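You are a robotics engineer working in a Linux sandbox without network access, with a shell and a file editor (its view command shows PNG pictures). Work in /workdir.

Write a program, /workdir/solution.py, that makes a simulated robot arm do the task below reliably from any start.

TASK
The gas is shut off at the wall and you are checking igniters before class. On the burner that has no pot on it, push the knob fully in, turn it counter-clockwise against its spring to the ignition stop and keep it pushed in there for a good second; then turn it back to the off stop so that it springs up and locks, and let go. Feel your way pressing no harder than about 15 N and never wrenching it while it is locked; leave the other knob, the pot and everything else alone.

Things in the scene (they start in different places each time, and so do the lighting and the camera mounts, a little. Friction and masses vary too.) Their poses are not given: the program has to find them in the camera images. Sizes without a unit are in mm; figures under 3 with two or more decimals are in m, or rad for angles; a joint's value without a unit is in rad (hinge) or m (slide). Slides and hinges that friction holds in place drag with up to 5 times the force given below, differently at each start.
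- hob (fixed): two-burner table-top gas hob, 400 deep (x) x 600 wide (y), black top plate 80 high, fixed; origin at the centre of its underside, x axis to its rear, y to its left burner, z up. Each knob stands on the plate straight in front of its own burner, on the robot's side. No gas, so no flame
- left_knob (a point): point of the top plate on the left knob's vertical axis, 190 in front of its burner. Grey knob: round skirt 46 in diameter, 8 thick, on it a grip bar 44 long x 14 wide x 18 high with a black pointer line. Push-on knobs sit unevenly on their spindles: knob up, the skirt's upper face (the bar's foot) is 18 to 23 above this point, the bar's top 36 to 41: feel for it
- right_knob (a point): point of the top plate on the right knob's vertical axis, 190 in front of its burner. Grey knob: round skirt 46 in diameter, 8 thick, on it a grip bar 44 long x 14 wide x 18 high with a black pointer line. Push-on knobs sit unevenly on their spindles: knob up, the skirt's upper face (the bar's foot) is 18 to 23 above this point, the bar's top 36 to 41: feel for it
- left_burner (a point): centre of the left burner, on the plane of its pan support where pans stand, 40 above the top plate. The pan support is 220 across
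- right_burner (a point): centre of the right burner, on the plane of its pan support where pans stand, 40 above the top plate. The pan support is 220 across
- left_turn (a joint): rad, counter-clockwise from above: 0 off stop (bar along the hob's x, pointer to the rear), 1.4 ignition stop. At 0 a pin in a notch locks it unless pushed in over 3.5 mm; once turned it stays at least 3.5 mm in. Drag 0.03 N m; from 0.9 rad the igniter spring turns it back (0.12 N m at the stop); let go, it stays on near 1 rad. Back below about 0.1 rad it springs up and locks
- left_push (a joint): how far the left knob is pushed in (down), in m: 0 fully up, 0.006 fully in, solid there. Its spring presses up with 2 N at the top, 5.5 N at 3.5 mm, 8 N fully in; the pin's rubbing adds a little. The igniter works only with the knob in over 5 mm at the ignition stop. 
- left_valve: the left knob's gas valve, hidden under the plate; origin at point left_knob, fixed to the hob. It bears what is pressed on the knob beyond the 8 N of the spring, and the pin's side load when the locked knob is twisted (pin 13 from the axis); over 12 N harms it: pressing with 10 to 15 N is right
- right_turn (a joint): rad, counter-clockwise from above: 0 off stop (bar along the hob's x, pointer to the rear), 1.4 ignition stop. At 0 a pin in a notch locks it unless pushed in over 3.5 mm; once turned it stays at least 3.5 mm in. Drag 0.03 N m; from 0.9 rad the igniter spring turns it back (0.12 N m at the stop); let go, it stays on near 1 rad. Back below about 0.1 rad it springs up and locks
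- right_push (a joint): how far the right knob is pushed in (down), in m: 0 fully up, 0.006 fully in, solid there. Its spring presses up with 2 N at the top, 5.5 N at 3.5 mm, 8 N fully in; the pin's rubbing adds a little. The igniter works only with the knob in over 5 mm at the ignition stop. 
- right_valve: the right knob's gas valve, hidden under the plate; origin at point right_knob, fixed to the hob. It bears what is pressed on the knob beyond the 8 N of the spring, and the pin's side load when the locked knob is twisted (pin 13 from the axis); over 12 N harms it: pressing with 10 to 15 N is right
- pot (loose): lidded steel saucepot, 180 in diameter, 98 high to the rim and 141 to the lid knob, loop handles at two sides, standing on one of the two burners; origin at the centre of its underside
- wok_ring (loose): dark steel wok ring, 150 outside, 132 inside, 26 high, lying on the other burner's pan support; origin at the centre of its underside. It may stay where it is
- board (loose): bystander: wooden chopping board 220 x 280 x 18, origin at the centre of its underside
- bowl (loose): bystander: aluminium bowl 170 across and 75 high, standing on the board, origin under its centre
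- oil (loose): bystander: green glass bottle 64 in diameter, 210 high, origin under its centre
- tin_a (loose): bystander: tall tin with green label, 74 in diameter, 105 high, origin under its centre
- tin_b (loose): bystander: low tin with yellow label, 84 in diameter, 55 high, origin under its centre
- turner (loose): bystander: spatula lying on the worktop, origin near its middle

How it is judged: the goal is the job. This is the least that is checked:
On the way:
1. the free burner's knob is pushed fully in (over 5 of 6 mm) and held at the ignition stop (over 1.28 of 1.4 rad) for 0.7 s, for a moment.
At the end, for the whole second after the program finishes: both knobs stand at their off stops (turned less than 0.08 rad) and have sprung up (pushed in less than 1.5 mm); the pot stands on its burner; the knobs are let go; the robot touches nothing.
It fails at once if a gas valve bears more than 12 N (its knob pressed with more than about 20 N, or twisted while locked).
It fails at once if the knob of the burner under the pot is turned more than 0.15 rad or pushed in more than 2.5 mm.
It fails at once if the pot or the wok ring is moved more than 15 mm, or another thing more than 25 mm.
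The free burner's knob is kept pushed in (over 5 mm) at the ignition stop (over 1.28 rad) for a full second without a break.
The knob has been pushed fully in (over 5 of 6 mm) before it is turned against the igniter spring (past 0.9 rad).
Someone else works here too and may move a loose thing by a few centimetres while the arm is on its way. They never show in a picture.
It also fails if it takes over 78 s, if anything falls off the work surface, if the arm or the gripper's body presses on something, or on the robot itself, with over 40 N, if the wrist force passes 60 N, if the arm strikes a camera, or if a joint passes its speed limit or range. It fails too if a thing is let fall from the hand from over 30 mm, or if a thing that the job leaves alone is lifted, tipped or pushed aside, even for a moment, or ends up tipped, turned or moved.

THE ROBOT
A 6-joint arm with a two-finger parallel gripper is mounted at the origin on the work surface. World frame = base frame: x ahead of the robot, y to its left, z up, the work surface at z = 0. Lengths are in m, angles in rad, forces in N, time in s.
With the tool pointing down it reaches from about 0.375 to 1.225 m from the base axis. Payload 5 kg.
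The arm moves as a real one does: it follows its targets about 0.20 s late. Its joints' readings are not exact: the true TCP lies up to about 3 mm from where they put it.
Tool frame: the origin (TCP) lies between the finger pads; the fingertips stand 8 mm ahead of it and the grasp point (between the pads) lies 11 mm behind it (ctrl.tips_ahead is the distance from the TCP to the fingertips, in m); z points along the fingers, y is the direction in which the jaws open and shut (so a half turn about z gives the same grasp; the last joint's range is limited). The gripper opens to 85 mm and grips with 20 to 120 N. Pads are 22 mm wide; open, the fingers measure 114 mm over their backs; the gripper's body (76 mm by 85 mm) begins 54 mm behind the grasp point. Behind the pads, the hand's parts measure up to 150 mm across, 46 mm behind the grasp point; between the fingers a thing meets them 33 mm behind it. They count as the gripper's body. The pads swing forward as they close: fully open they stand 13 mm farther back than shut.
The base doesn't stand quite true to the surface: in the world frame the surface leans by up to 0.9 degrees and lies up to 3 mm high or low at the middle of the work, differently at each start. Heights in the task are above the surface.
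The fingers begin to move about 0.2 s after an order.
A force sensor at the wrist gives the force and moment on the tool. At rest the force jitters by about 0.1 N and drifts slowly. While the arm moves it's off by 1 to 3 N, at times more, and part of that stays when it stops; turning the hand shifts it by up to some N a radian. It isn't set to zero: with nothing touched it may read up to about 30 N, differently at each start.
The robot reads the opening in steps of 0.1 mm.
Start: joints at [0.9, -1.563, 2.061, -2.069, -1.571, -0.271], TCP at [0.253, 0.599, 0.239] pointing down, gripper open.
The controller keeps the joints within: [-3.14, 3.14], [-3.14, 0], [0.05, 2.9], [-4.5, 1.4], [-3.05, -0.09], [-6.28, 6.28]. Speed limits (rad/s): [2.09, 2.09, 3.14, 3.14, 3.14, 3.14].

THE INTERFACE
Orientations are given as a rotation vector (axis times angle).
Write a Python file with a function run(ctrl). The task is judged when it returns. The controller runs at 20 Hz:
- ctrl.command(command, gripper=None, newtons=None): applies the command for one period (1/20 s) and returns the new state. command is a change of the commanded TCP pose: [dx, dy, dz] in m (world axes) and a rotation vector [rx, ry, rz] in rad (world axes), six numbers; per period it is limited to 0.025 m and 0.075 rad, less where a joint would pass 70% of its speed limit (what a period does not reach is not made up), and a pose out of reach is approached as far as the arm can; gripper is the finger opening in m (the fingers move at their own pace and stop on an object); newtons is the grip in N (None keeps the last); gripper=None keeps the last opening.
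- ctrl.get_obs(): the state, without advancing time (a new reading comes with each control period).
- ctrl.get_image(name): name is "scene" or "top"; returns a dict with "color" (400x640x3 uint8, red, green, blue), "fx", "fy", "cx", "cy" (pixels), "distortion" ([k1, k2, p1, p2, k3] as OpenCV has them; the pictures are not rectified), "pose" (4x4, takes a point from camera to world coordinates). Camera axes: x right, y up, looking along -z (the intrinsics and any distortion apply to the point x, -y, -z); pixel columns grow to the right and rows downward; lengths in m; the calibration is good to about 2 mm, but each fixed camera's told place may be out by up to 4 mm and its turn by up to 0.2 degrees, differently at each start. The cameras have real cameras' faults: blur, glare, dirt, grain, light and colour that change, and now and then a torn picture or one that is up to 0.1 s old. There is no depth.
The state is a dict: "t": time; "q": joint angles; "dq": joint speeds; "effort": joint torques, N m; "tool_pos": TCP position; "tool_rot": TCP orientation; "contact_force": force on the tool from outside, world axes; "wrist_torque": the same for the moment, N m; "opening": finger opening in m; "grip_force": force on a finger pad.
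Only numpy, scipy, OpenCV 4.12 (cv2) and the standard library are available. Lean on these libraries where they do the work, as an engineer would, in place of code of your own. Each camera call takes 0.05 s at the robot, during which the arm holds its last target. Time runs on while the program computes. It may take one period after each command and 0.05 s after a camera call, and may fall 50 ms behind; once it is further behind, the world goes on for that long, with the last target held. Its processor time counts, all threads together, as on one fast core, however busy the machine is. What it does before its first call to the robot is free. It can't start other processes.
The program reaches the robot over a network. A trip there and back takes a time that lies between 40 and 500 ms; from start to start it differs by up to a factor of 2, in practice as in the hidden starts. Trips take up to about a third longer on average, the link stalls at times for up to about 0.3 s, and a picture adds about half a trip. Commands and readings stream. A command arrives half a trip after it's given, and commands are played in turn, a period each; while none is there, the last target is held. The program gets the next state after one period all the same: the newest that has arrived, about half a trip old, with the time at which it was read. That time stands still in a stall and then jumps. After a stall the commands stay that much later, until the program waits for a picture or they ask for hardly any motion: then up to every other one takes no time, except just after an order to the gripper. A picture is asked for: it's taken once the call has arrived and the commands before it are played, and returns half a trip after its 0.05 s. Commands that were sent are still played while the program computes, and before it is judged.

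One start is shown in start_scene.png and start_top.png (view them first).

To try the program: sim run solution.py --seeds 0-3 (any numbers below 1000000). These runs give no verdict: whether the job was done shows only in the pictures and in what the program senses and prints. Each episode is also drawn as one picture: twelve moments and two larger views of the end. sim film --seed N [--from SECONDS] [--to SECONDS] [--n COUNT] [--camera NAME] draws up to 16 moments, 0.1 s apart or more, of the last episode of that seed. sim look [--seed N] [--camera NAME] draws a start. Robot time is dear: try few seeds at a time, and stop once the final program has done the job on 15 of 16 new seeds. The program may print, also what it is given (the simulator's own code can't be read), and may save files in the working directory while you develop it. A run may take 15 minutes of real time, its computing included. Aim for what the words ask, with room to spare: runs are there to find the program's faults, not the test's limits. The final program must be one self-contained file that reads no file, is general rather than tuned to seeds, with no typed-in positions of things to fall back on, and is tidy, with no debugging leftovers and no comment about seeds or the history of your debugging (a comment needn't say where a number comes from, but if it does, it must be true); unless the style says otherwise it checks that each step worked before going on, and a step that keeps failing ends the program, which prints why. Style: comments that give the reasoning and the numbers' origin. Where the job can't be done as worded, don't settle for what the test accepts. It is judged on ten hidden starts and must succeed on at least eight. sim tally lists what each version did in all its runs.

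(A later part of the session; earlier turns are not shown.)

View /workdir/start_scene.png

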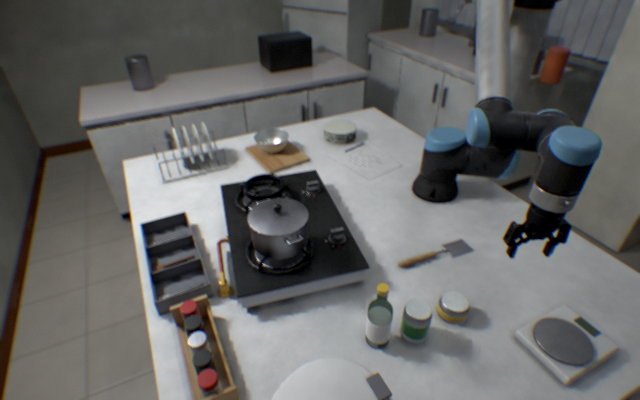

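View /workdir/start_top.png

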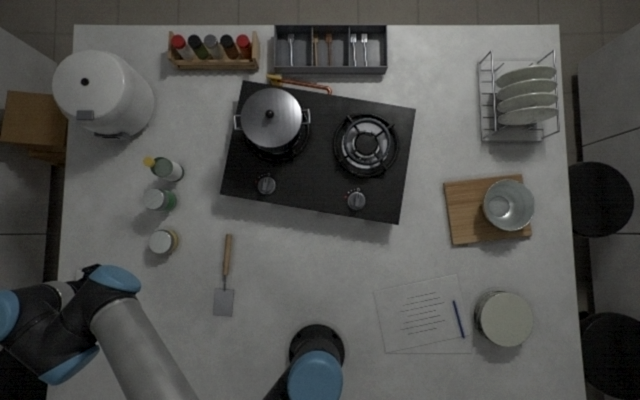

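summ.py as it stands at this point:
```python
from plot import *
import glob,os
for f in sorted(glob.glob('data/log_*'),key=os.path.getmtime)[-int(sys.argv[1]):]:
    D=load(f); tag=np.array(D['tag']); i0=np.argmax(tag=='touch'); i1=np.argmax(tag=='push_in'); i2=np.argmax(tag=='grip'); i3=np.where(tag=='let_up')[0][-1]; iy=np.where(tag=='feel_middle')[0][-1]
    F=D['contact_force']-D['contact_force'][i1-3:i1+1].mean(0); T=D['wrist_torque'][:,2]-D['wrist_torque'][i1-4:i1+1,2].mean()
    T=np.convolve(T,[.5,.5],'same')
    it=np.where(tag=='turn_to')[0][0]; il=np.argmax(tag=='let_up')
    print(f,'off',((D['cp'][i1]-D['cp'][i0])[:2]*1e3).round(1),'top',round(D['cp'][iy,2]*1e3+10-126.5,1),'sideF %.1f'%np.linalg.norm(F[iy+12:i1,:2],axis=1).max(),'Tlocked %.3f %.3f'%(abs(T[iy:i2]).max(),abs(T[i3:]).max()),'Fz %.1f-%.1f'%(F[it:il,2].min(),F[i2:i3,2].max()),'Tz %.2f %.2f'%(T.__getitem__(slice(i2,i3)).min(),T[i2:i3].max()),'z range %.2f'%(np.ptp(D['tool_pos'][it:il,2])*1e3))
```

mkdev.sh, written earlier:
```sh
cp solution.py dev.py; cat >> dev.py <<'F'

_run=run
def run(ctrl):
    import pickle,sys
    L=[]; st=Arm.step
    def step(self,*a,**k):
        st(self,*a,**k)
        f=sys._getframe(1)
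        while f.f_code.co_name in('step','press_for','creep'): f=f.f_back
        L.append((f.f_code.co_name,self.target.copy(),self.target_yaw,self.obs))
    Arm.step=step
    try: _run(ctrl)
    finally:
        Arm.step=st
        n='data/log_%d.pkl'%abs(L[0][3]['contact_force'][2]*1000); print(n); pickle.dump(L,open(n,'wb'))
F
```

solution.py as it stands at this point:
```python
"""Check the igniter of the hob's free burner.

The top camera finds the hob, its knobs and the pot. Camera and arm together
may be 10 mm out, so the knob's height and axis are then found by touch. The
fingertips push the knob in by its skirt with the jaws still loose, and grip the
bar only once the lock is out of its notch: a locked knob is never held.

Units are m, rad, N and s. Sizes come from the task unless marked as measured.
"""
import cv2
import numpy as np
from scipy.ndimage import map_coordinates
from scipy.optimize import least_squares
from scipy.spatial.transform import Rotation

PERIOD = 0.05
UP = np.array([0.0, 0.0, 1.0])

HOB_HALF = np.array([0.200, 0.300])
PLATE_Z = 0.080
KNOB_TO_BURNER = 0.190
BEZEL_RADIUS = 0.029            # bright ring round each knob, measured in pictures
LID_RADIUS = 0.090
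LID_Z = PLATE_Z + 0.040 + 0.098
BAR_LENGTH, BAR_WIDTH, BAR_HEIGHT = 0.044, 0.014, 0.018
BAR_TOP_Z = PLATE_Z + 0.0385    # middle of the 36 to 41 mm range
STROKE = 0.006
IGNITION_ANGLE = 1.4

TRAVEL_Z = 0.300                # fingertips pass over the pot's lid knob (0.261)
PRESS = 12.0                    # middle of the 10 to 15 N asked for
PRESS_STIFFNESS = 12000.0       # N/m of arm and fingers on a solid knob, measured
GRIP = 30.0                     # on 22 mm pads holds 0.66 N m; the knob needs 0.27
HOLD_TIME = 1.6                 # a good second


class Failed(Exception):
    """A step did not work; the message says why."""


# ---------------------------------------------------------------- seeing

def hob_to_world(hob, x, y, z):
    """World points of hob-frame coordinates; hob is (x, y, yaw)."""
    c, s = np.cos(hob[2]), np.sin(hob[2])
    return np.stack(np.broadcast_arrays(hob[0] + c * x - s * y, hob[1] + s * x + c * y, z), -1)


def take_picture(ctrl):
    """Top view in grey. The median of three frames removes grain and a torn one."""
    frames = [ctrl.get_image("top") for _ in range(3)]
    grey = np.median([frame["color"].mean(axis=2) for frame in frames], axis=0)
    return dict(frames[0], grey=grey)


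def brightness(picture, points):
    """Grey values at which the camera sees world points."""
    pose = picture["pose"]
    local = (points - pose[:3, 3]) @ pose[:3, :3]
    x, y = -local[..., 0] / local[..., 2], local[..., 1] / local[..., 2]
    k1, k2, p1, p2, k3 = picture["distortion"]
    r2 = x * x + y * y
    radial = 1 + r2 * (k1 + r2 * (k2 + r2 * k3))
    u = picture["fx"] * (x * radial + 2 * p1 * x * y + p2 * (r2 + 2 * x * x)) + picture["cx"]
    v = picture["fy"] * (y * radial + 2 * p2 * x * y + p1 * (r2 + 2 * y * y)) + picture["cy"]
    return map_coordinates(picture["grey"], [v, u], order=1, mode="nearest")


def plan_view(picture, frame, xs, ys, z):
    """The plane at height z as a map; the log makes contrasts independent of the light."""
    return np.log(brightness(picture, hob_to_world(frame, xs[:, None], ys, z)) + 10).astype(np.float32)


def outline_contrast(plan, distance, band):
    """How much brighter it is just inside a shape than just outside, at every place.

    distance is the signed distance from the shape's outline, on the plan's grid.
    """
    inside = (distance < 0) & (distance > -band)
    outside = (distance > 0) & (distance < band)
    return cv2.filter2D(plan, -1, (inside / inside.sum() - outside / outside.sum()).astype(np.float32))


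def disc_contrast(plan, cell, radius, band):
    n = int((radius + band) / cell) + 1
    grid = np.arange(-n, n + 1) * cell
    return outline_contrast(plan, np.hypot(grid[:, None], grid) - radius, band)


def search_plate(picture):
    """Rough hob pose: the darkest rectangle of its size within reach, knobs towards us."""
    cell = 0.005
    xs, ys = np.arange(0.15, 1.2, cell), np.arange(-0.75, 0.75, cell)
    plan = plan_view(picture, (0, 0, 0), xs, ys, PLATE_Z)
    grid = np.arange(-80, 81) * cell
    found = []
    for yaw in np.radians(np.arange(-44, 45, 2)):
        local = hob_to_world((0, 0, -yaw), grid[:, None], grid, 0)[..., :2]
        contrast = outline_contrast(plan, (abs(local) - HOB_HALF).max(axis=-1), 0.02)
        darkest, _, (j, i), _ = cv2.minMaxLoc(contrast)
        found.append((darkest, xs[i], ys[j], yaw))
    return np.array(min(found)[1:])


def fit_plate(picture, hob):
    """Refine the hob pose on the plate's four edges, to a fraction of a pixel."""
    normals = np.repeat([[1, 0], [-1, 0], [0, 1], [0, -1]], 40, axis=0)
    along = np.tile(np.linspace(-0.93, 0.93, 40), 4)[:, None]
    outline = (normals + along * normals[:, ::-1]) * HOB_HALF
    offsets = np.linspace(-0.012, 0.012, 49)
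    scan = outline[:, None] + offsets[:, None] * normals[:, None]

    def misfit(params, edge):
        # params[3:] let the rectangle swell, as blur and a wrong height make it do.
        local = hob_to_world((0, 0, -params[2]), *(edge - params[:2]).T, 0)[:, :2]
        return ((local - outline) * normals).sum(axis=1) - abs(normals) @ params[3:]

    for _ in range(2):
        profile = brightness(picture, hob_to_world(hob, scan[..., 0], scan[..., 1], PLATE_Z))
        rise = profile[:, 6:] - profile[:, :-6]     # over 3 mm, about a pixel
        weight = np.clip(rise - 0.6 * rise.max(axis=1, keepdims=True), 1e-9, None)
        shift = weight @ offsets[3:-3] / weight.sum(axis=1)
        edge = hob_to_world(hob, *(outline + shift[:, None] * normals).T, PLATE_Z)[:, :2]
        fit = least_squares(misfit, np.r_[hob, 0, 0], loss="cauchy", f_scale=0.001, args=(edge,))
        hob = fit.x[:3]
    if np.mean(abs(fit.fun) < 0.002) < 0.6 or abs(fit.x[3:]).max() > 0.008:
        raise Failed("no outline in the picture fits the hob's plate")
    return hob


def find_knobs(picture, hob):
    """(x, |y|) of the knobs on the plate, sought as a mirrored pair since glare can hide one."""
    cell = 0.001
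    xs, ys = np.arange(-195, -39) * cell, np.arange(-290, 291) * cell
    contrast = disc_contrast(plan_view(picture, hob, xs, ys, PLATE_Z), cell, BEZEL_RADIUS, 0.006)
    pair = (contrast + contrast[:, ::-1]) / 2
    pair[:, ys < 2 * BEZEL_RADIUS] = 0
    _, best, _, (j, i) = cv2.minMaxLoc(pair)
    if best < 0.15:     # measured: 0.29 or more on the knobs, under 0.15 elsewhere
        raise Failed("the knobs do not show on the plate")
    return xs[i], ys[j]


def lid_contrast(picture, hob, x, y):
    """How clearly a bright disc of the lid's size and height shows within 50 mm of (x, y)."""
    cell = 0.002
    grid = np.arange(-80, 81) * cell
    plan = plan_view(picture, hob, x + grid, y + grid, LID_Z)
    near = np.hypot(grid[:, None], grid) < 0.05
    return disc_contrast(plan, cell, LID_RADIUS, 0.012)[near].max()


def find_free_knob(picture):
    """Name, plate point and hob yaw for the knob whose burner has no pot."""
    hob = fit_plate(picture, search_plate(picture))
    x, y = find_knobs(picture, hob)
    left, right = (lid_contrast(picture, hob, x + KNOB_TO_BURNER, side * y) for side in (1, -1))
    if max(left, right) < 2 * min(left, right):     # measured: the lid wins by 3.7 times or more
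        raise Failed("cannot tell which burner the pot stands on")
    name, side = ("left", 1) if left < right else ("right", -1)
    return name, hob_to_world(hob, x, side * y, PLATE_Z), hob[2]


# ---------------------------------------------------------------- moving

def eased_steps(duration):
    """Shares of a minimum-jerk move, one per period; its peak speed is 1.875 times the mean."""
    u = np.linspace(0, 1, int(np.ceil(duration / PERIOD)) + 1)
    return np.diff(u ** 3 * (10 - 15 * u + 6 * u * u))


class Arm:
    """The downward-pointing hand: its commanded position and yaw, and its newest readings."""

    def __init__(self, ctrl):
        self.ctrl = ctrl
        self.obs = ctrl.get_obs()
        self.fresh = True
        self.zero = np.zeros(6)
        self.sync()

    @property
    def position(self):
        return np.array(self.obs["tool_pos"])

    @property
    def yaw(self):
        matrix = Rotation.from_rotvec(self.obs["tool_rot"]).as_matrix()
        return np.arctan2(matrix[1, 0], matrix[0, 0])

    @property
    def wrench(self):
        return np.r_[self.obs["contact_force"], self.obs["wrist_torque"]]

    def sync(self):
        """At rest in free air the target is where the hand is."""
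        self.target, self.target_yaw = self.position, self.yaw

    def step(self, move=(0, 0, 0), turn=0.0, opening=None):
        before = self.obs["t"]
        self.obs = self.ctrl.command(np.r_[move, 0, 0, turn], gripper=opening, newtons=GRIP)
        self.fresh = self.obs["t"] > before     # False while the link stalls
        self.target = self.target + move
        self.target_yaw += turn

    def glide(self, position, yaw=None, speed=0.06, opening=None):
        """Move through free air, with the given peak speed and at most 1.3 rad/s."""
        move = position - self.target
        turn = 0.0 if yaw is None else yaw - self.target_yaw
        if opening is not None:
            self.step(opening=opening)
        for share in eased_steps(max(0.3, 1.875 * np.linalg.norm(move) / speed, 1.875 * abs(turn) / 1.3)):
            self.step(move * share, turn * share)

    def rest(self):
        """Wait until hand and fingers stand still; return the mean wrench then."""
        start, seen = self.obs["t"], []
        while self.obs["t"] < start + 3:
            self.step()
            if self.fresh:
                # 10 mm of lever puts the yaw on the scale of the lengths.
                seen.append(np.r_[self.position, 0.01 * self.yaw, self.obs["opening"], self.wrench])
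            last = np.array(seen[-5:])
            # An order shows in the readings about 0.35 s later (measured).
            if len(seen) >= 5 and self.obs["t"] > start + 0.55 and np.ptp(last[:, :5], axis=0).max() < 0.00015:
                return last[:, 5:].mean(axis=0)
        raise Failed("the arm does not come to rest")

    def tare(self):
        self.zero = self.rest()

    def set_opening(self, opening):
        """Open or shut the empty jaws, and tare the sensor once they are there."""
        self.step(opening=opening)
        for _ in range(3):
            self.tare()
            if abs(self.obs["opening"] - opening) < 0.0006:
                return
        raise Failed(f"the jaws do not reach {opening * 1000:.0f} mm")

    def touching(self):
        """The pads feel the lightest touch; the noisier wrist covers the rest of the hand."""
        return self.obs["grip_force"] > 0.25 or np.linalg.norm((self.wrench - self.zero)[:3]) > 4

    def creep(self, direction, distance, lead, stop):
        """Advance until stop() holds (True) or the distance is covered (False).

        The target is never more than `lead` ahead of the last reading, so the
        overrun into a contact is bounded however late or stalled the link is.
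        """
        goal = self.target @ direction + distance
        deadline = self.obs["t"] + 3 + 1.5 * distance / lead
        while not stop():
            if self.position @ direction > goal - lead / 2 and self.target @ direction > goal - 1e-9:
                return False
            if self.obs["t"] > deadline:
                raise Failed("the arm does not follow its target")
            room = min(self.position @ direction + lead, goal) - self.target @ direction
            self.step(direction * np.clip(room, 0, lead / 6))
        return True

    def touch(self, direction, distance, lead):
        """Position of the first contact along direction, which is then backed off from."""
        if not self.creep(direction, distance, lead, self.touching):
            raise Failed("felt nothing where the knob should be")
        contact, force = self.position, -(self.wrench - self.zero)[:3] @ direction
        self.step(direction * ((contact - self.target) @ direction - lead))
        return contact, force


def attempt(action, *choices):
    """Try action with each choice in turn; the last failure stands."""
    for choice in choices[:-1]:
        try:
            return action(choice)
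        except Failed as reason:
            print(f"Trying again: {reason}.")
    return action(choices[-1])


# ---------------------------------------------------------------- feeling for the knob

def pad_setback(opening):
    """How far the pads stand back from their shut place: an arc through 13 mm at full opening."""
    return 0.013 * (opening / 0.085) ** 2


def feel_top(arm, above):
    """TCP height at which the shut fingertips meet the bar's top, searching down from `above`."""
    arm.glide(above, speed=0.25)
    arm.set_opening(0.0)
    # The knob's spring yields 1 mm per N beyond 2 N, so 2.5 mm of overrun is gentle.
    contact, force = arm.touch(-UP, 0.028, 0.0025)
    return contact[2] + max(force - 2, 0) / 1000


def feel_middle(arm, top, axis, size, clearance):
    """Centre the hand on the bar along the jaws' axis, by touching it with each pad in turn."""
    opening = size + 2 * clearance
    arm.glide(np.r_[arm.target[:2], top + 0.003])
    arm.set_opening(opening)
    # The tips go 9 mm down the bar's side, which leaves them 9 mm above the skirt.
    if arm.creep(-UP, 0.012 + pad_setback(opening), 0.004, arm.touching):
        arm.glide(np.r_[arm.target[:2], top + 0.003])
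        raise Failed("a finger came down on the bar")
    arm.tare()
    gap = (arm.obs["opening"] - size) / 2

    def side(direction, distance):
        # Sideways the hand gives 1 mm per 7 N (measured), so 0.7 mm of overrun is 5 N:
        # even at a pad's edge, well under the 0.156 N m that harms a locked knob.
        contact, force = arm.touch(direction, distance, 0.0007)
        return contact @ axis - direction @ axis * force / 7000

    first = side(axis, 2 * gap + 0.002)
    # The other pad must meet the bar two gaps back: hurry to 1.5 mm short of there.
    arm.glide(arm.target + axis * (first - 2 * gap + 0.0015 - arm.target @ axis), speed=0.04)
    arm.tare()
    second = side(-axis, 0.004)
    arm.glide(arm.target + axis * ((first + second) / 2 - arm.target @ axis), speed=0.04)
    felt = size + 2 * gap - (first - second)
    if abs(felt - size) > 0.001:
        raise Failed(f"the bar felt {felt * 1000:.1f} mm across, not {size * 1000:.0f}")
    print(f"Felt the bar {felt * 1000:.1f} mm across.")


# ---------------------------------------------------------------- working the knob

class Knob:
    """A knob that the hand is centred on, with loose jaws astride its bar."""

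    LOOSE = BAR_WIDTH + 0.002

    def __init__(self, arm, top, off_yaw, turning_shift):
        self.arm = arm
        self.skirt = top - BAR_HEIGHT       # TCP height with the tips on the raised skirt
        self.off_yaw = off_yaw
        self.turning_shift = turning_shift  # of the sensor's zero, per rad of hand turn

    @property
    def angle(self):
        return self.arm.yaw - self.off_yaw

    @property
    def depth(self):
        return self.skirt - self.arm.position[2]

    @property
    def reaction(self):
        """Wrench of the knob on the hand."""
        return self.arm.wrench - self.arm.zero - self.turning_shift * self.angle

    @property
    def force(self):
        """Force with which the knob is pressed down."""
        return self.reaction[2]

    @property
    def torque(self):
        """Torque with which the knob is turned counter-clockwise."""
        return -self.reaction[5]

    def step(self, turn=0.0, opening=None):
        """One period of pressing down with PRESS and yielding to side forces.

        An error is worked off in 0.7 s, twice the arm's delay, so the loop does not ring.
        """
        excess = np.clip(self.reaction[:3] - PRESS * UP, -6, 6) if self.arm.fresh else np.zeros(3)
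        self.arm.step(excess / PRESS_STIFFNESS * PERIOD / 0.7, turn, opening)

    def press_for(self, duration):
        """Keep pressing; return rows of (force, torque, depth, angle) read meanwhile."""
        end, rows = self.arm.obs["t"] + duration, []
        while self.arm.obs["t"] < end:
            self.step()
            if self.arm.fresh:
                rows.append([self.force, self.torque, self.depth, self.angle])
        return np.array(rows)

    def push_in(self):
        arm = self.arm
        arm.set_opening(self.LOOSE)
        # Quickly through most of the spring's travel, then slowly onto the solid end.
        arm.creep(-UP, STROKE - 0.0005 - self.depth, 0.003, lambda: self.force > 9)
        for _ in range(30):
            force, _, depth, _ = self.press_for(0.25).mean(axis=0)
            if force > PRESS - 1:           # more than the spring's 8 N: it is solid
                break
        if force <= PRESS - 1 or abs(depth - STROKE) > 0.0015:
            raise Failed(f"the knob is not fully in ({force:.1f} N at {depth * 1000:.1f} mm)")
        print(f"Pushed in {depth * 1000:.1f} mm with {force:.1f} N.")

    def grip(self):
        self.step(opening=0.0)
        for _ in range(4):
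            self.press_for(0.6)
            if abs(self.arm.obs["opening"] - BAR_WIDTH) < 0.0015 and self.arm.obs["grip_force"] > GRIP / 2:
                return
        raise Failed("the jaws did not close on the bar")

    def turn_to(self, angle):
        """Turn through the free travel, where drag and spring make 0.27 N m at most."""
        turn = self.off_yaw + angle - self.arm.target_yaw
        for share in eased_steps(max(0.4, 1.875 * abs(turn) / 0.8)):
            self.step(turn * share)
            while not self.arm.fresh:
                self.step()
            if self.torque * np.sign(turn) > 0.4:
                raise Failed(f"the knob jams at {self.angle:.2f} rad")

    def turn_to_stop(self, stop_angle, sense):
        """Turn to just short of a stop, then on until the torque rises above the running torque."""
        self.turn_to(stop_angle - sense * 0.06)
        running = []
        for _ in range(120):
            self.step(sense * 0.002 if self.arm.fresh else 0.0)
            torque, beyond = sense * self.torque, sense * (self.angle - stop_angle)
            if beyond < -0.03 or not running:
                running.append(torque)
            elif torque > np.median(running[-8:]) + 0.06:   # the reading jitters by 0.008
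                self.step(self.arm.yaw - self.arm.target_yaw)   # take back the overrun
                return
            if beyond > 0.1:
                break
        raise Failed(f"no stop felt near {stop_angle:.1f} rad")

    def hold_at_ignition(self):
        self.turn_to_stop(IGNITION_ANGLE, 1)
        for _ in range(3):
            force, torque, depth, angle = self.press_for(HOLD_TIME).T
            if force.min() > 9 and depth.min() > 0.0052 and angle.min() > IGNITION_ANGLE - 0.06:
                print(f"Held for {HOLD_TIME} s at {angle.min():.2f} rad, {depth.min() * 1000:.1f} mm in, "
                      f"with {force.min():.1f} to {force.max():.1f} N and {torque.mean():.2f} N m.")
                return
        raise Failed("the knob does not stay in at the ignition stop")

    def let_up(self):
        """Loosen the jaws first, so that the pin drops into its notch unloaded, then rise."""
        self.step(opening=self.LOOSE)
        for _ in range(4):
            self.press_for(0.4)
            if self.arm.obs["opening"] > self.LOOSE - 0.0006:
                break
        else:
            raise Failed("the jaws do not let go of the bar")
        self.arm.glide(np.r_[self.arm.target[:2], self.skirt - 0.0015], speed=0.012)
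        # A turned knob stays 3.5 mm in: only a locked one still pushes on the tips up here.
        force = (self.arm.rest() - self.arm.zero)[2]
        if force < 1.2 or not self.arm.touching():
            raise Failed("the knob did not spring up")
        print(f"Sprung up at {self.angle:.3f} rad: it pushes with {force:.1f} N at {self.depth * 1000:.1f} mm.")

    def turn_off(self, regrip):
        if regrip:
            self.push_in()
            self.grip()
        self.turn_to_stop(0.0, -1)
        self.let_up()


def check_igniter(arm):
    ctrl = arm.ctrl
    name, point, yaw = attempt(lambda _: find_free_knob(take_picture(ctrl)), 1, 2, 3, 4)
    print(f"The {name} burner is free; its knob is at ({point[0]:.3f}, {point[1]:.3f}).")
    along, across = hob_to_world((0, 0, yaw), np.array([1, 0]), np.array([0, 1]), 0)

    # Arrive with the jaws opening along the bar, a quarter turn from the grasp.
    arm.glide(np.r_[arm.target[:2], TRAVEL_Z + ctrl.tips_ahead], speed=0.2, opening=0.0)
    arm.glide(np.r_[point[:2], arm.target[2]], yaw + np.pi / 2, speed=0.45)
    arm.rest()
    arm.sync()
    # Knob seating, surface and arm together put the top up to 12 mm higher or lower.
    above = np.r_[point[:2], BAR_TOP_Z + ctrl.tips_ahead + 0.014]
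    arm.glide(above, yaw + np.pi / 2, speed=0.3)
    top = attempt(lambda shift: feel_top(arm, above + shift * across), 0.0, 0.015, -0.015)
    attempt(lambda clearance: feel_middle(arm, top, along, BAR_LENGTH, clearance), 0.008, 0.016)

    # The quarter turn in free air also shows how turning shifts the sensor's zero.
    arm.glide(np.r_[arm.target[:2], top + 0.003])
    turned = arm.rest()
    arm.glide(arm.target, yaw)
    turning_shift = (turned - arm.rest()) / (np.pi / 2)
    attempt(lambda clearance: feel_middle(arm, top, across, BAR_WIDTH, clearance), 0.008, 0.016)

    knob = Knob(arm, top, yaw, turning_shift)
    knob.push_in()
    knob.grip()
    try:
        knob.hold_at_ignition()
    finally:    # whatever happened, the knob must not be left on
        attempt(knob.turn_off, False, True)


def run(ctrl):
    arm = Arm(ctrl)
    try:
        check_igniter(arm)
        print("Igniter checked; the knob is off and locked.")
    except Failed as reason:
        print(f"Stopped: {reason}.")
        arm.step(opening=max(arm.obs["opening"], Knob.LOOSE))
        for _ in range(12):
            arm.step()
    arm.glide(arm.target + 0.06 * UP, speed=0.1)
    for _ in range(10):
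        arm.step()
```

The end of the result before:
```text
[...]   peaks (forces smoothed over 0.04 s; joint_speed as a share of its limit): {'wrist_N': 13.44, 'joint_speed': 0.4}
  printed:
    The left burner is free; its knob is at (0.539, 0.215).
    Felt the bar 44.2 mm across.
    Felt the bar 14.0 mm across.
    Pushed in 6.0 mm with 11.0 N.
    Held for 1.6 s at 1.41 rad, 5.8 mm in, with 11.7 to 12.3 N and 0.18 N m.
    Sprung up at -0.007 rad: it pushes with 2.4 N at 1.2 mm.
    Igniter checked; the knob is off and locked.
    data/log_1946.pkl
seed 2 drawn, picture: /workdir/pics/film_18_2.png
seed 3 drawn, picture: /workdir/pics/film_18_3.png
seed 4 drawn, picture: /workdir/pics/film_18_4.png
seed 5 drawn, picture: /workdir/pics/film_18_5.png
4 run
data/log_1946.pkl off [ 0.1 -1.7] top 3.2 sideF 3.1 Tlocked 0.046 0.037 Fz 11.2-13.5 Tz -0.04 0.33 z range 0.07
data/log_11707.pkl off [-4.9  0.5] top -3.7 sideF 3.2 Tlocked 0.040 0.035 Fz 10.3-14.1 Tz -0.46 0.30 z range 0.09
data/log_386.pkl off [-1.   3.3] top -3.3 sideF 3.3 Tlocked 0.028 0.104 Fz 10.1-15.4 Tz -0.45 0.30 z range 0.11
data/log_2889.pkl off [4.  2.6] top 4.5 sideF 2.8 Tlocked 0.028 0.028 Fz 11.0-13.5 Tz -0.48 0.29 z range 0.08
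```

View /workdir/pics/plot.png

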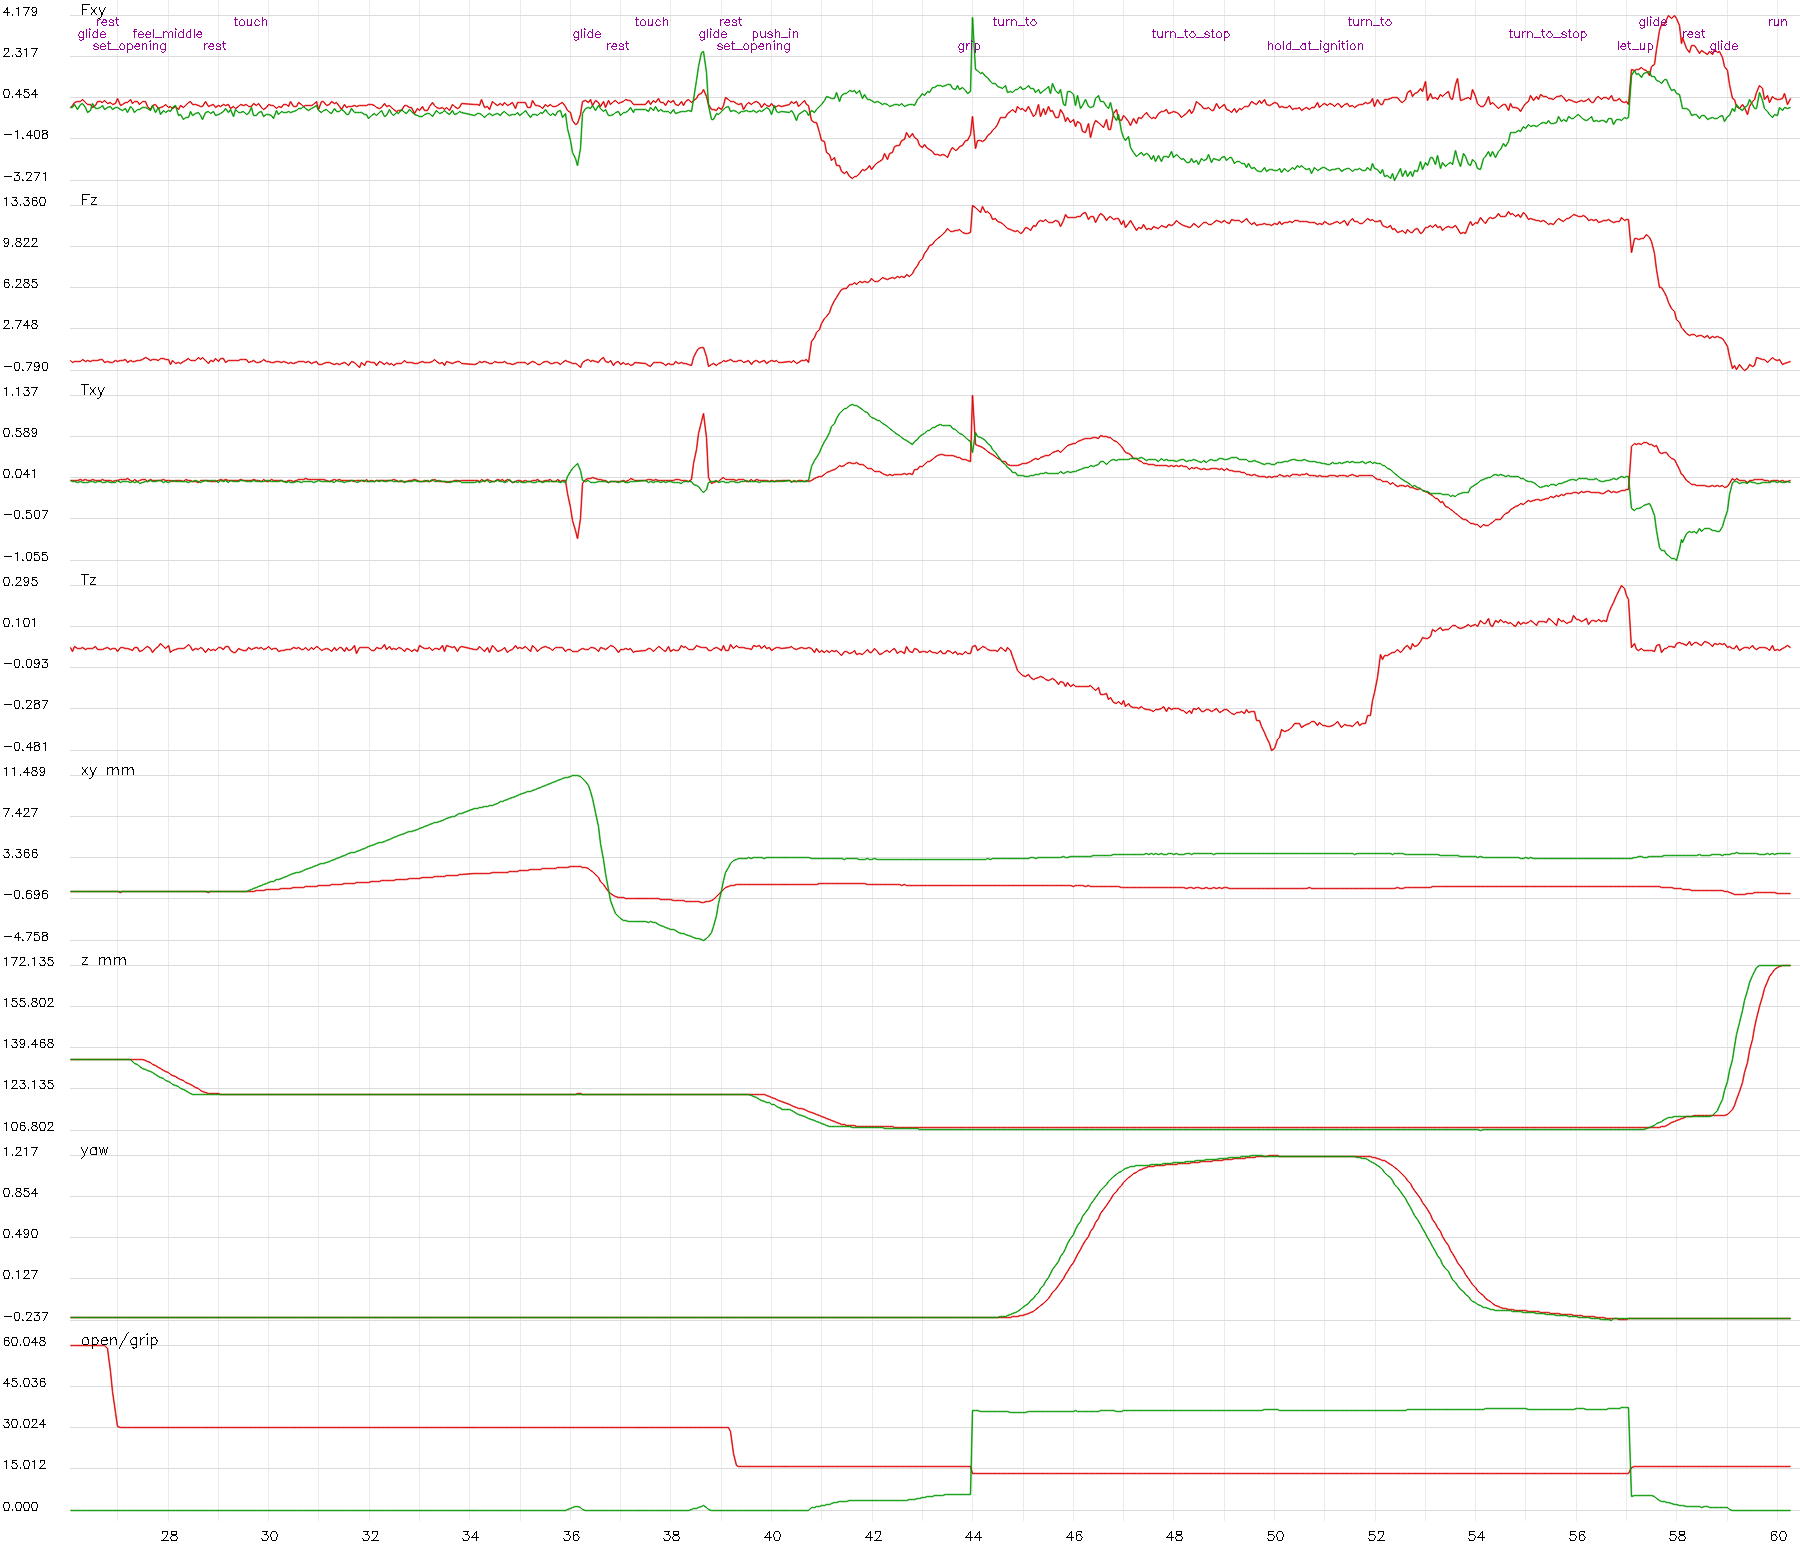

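```bash
cd /workdir; python3 plot.py data/log_386.pkl 38 100
```

View /workdir/pics/plot.png

View /workdir/pics/film_18_5.png

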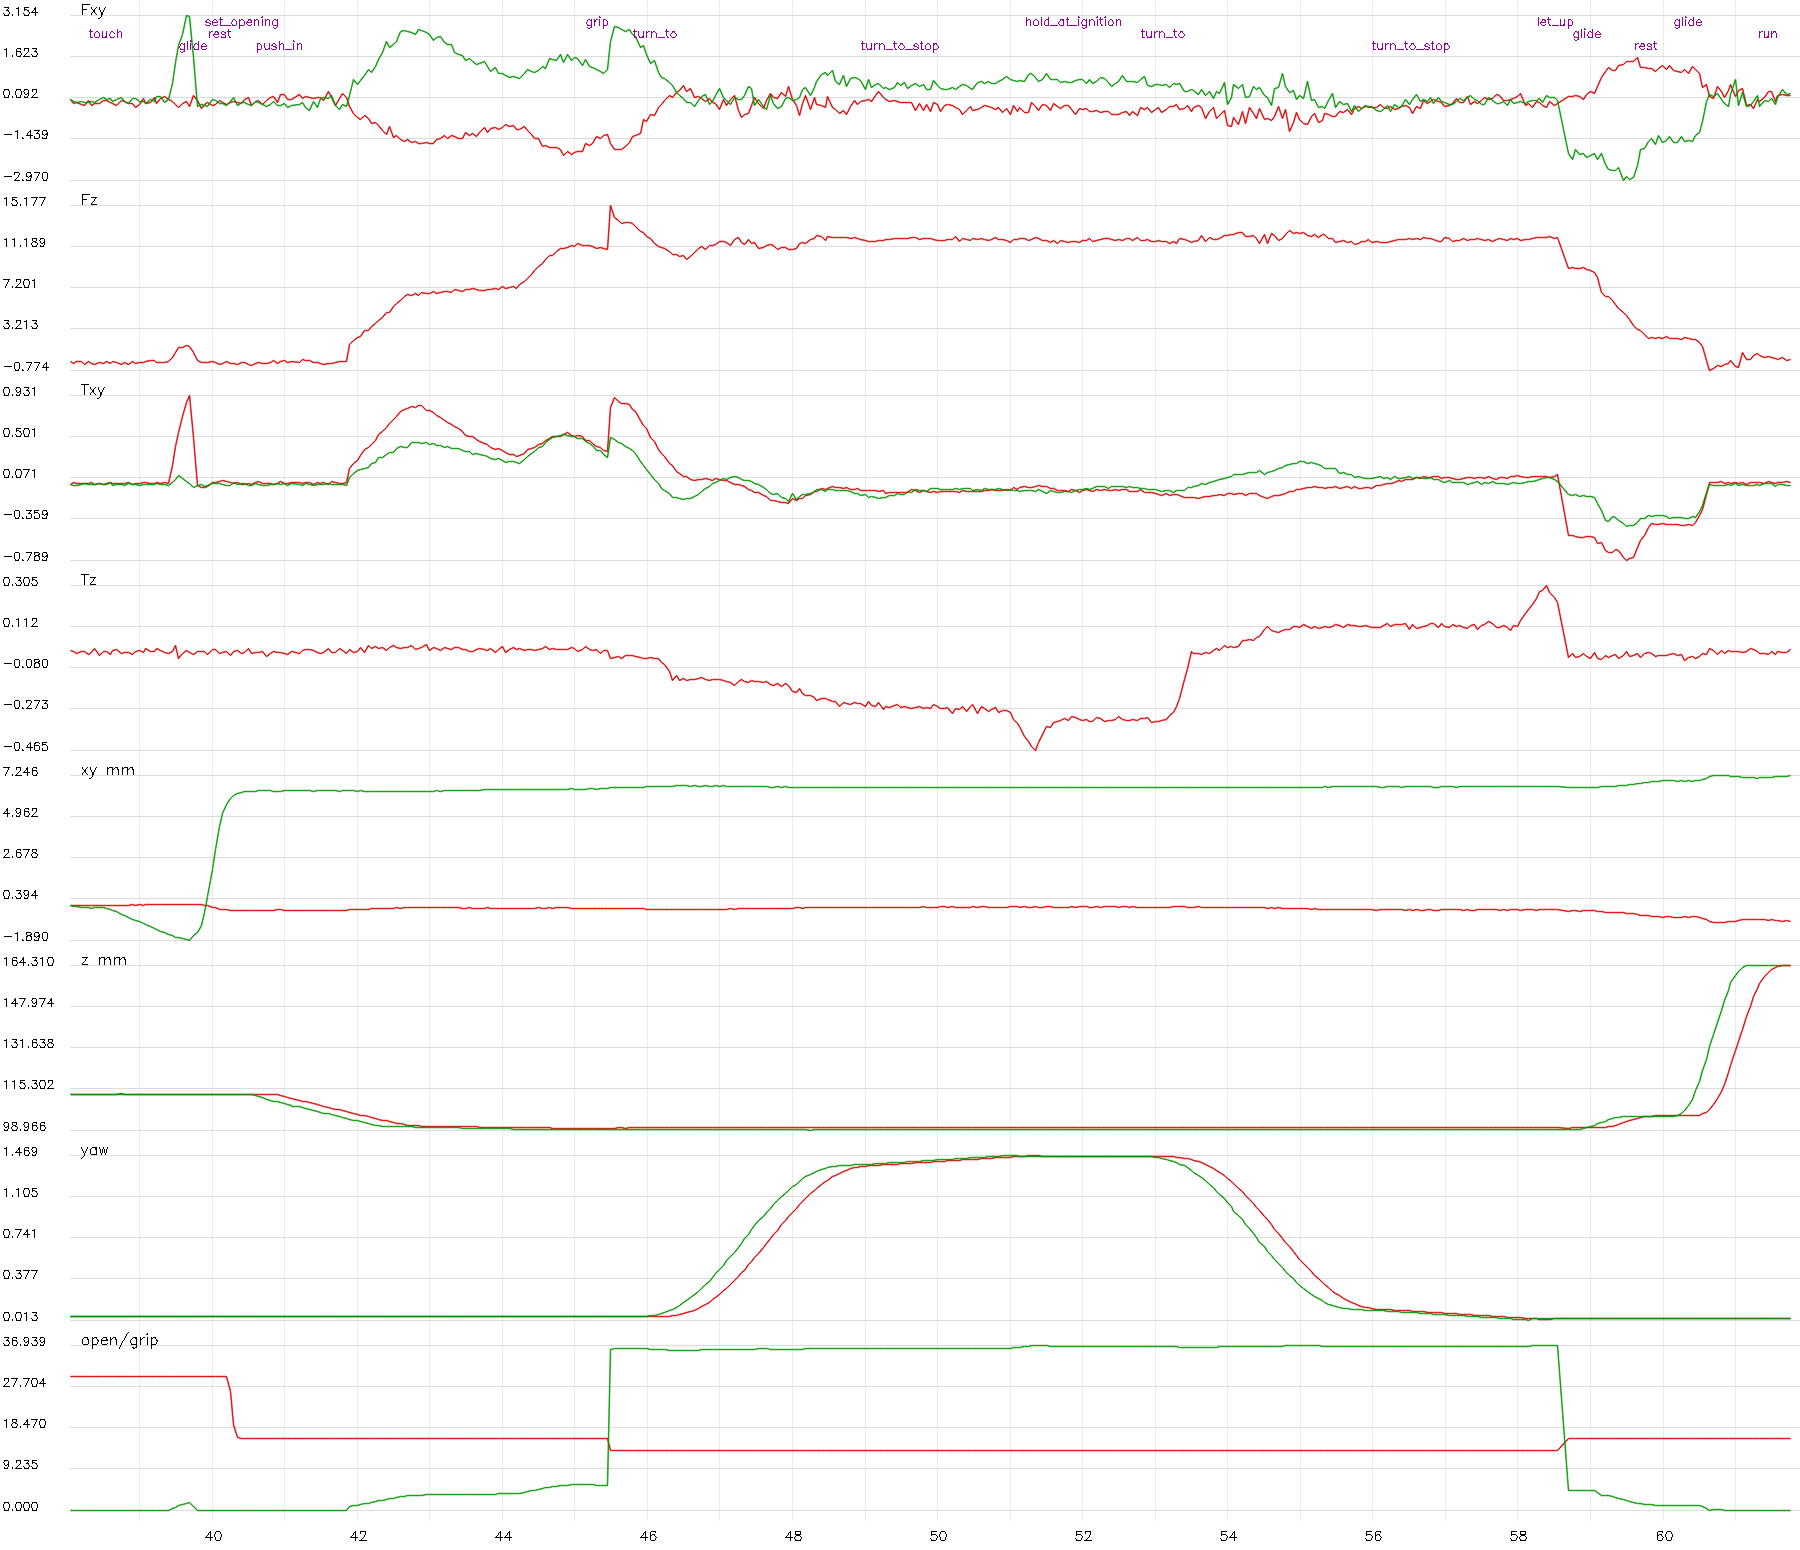

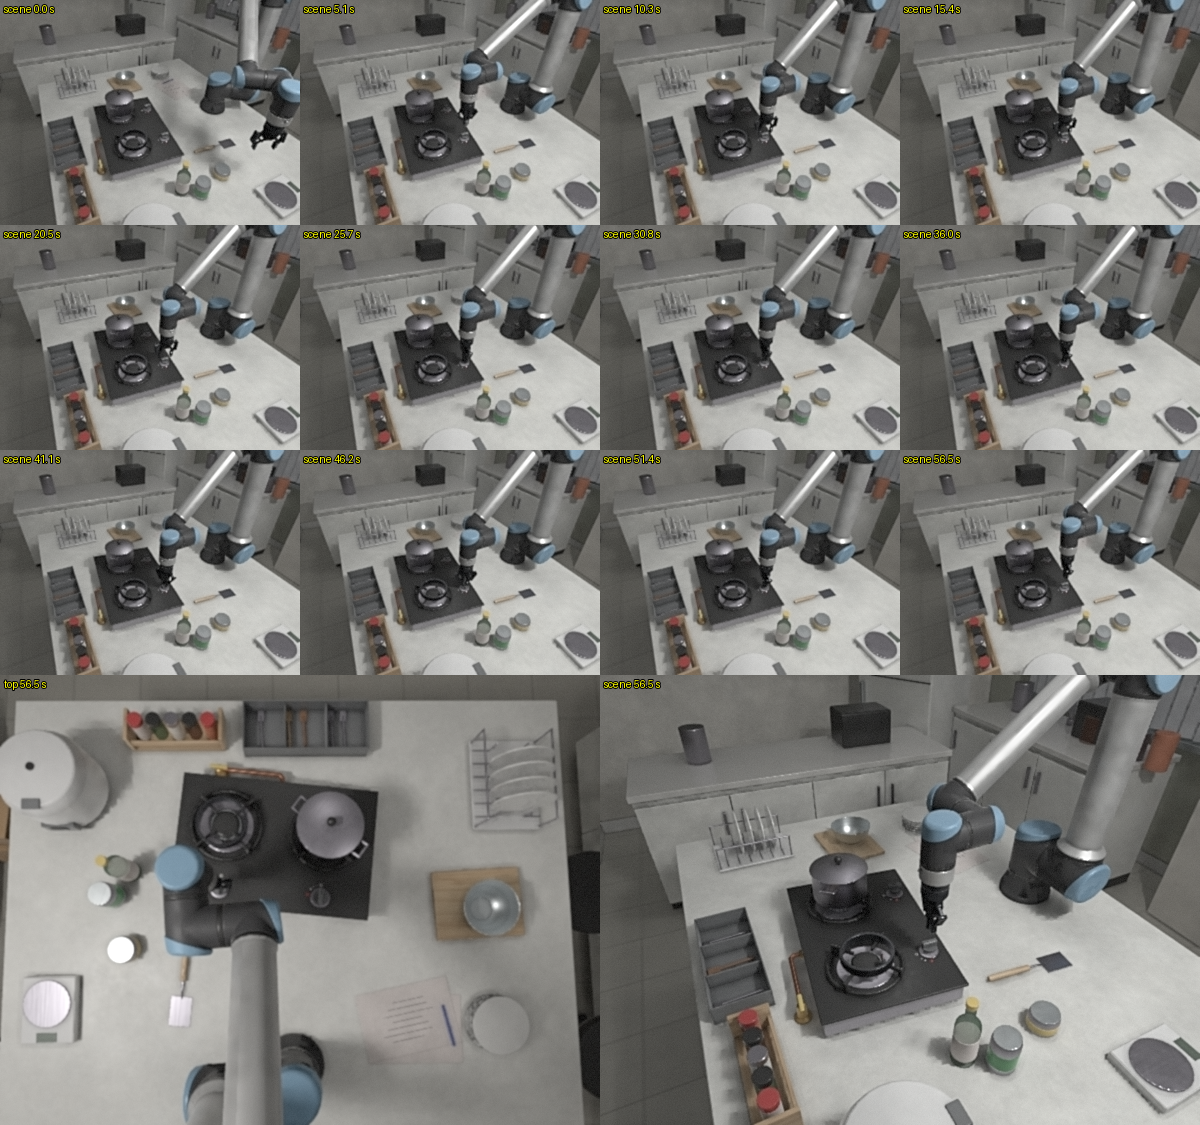

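```bash
cd /workdir; python3 - <<'E'
s=open('solution.py').read()
def rep(a,b):
    global s
    assert s.count(a)==1,a
    s=s.replace(a,b)
rep('''PRESS = 12.0                    # middle of the 10 to 15 N asked for
''','''PRESS = 11.5                    # low in the 10 to 15 N asked for: closing the jaws adds a few N
SOLID = 9.5                     # more than the spring's 8 N and the pin's rubbing
''')
rep("GRIP = 30.0                     # on 22 mm pads holds 0.66 N m; the knob needs 0.27","GRIP = 25.0                     # on 22 mm pads holds 0.55 N m; the knob needs 0.27 at most")
rep('''        arm = self.arm
        arm.set_opening(self.LOOSE)
        # Quickly''','''        # Quickly''')
rep("        arm.creep(-UP, STROKE - 0.0005 - self.depth, 0.003, lambda: self.force > 9)","        self.arm.creep(-UP, STROKE - 0.0005 - self.depth, 0.003, lambda: self.force > SOLID)")
rep("            if force > PRESS - 1:           # more than the spring's 8 N: it is solid\n","            if force > SOLID:\n")
rep("force <= PRESS - 1 or","force <= SOLID or")
rep("force.min() > 9 and","force.min() > SOLID and")
rep("    knob = Knob(arm, top","    arm.set_opening(Knob.LOOSE)\n    knob = Knob(arm, top")
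rep('''        self.turn_to(stop_angle - sense * 0.06)
''','''        if sense * (stop_angle - self.angle) > 0.06:
            self.turn_to(stop_angle - sense * 0.06)
''')
rep('''so 0.7 mm of overrun is 5 N:
        # even at a pad's edge, well under the 0.156 N m that harms a locked knob.
        contact, force = arm.touch(direction, distance, 0.0007)''','''so 1 mm of overrun is 7 N at most:
        # even at a pad's edge, half the 0.156 N m that harms a locked knob.
        contact, force = arm.touch(direction, distance, 0.001)''')
rep('''an arc through 13 mm at full opening''','''roughly a parabola, 13 mm when open''')
rep("go 9 mm down the bar's side, which leaves them 9 mm above the skirt.","go about half way down the bar's side, clear of the skirt.")
rep('''    arm.glide(above, speed=0.25)
    arm.set_opening(0.0)
''','''    if arm.target[2] < above[2] - 0.001:    # after a miss, rise before moving over
        arm.glide(np.r_[arm.target[:2], above[2]])
    arm.glide(above)
    arm.set_opening(0.0)
''')
rep("top up to 12 mm higher","top up to about 12 mm higher")
rep('''"""Position of the first contact along direction, which is then backed off from."""''','''"""Feel along direction and back off at once; return the contact's position and force."""''')
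s=s.replace("0.008, 0.016)","0.008, 0.015)")
rep('''    def turn_off(self, regrip):
''','''    def turn_off(self, regrip):
        """Back to the off stop and let the knob lock; a second try takes hold of it again."""
''')
open('solution.py','w').write(s)
E
sh mkdev.sh; cat >> dev.py <<'E'
_f=find_free_knob
def find_free_knob(p):
    n,pt,y=_f(p); return n,pt+np.array([-.011,-.012,0]),y
_lu=Knob.let_up
def lu(self):
    _lu(self); Knob.let_up=_lu
    if self.arm.obs['t']<64: raise Failed('injected')
Knob.let_up=lu
E
sim run dev.py --seeds 5-6; python3 summ.py 2
```

```text
seed 5: ran (73.57 s, 0.21 s of it while the program computed)
  peaks (forces smoothed over 0.04 s; joint_speed as a share of its limit): {'wrist_N': 12.23, 'joint_speed': 0.4}
  printed:
    The left burner is free; its knob is at (0.528, 0.203).
    Trying again: a finger came down on the bar.
    Felt the bar 44.1 mm across.
    Trying again: a finger came down on the bar.
    Felt the bar 14.1 mm across.
    Pushed in 5.8 mm with 10.1 N.
    Held for 1.6 s at 1.41 rad, 5.7 mm in, with 11.1 to 11.7 N and 0.16 N m.
    Sprung up at -0.008 rad: it pushes with 2.4 N at 1.2 mm.
    Igniter checked; the knob is off and locked.
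    data/log_1973.pkl
seed 6: ran (40.36 s, 0.29 s of it while the program computed)
  peaks (forces smoothed over 0.04 s; joint_speed as a share of its limit): {'wrist_N': 3.6, 'joint_speed': 0.42}
  printed:
    The left burner is free; its knob is at (0.504, 0.120).
    Trying again: a finger came down on the bar.
    Felt the bar 44.1 mm across.
    Trying again: a finger came down on the bar.
    Stopped: a finger came down on the bar.
    data/log_1054.pkl
seed 5 drawn, picture: /workdir/pics/film_20_5.png
seed 6 drawn, picture: /workdir/pics/film_20_6.png
2 run
Traceback (most recent call last):
  File "/workdir/summ.py", line 4, in <module>
    D=load(f); tag=np.array(D['tag']); i0=np.argmax(tag=='touch'); i1=np.argmax(tag=='push_in'); i2=np.argmax(tag=='grip'); i3=np.where(tag=='let_up')[0][-1]; iy=np.where(tag=='feel_middle')[0][-1]
                                                                                                                               ~~~~~~~~~~~~~~~~~~~~~~~~~~^^^^
IndexError: index -1 is out of bounds for axis 0 with size 0
```

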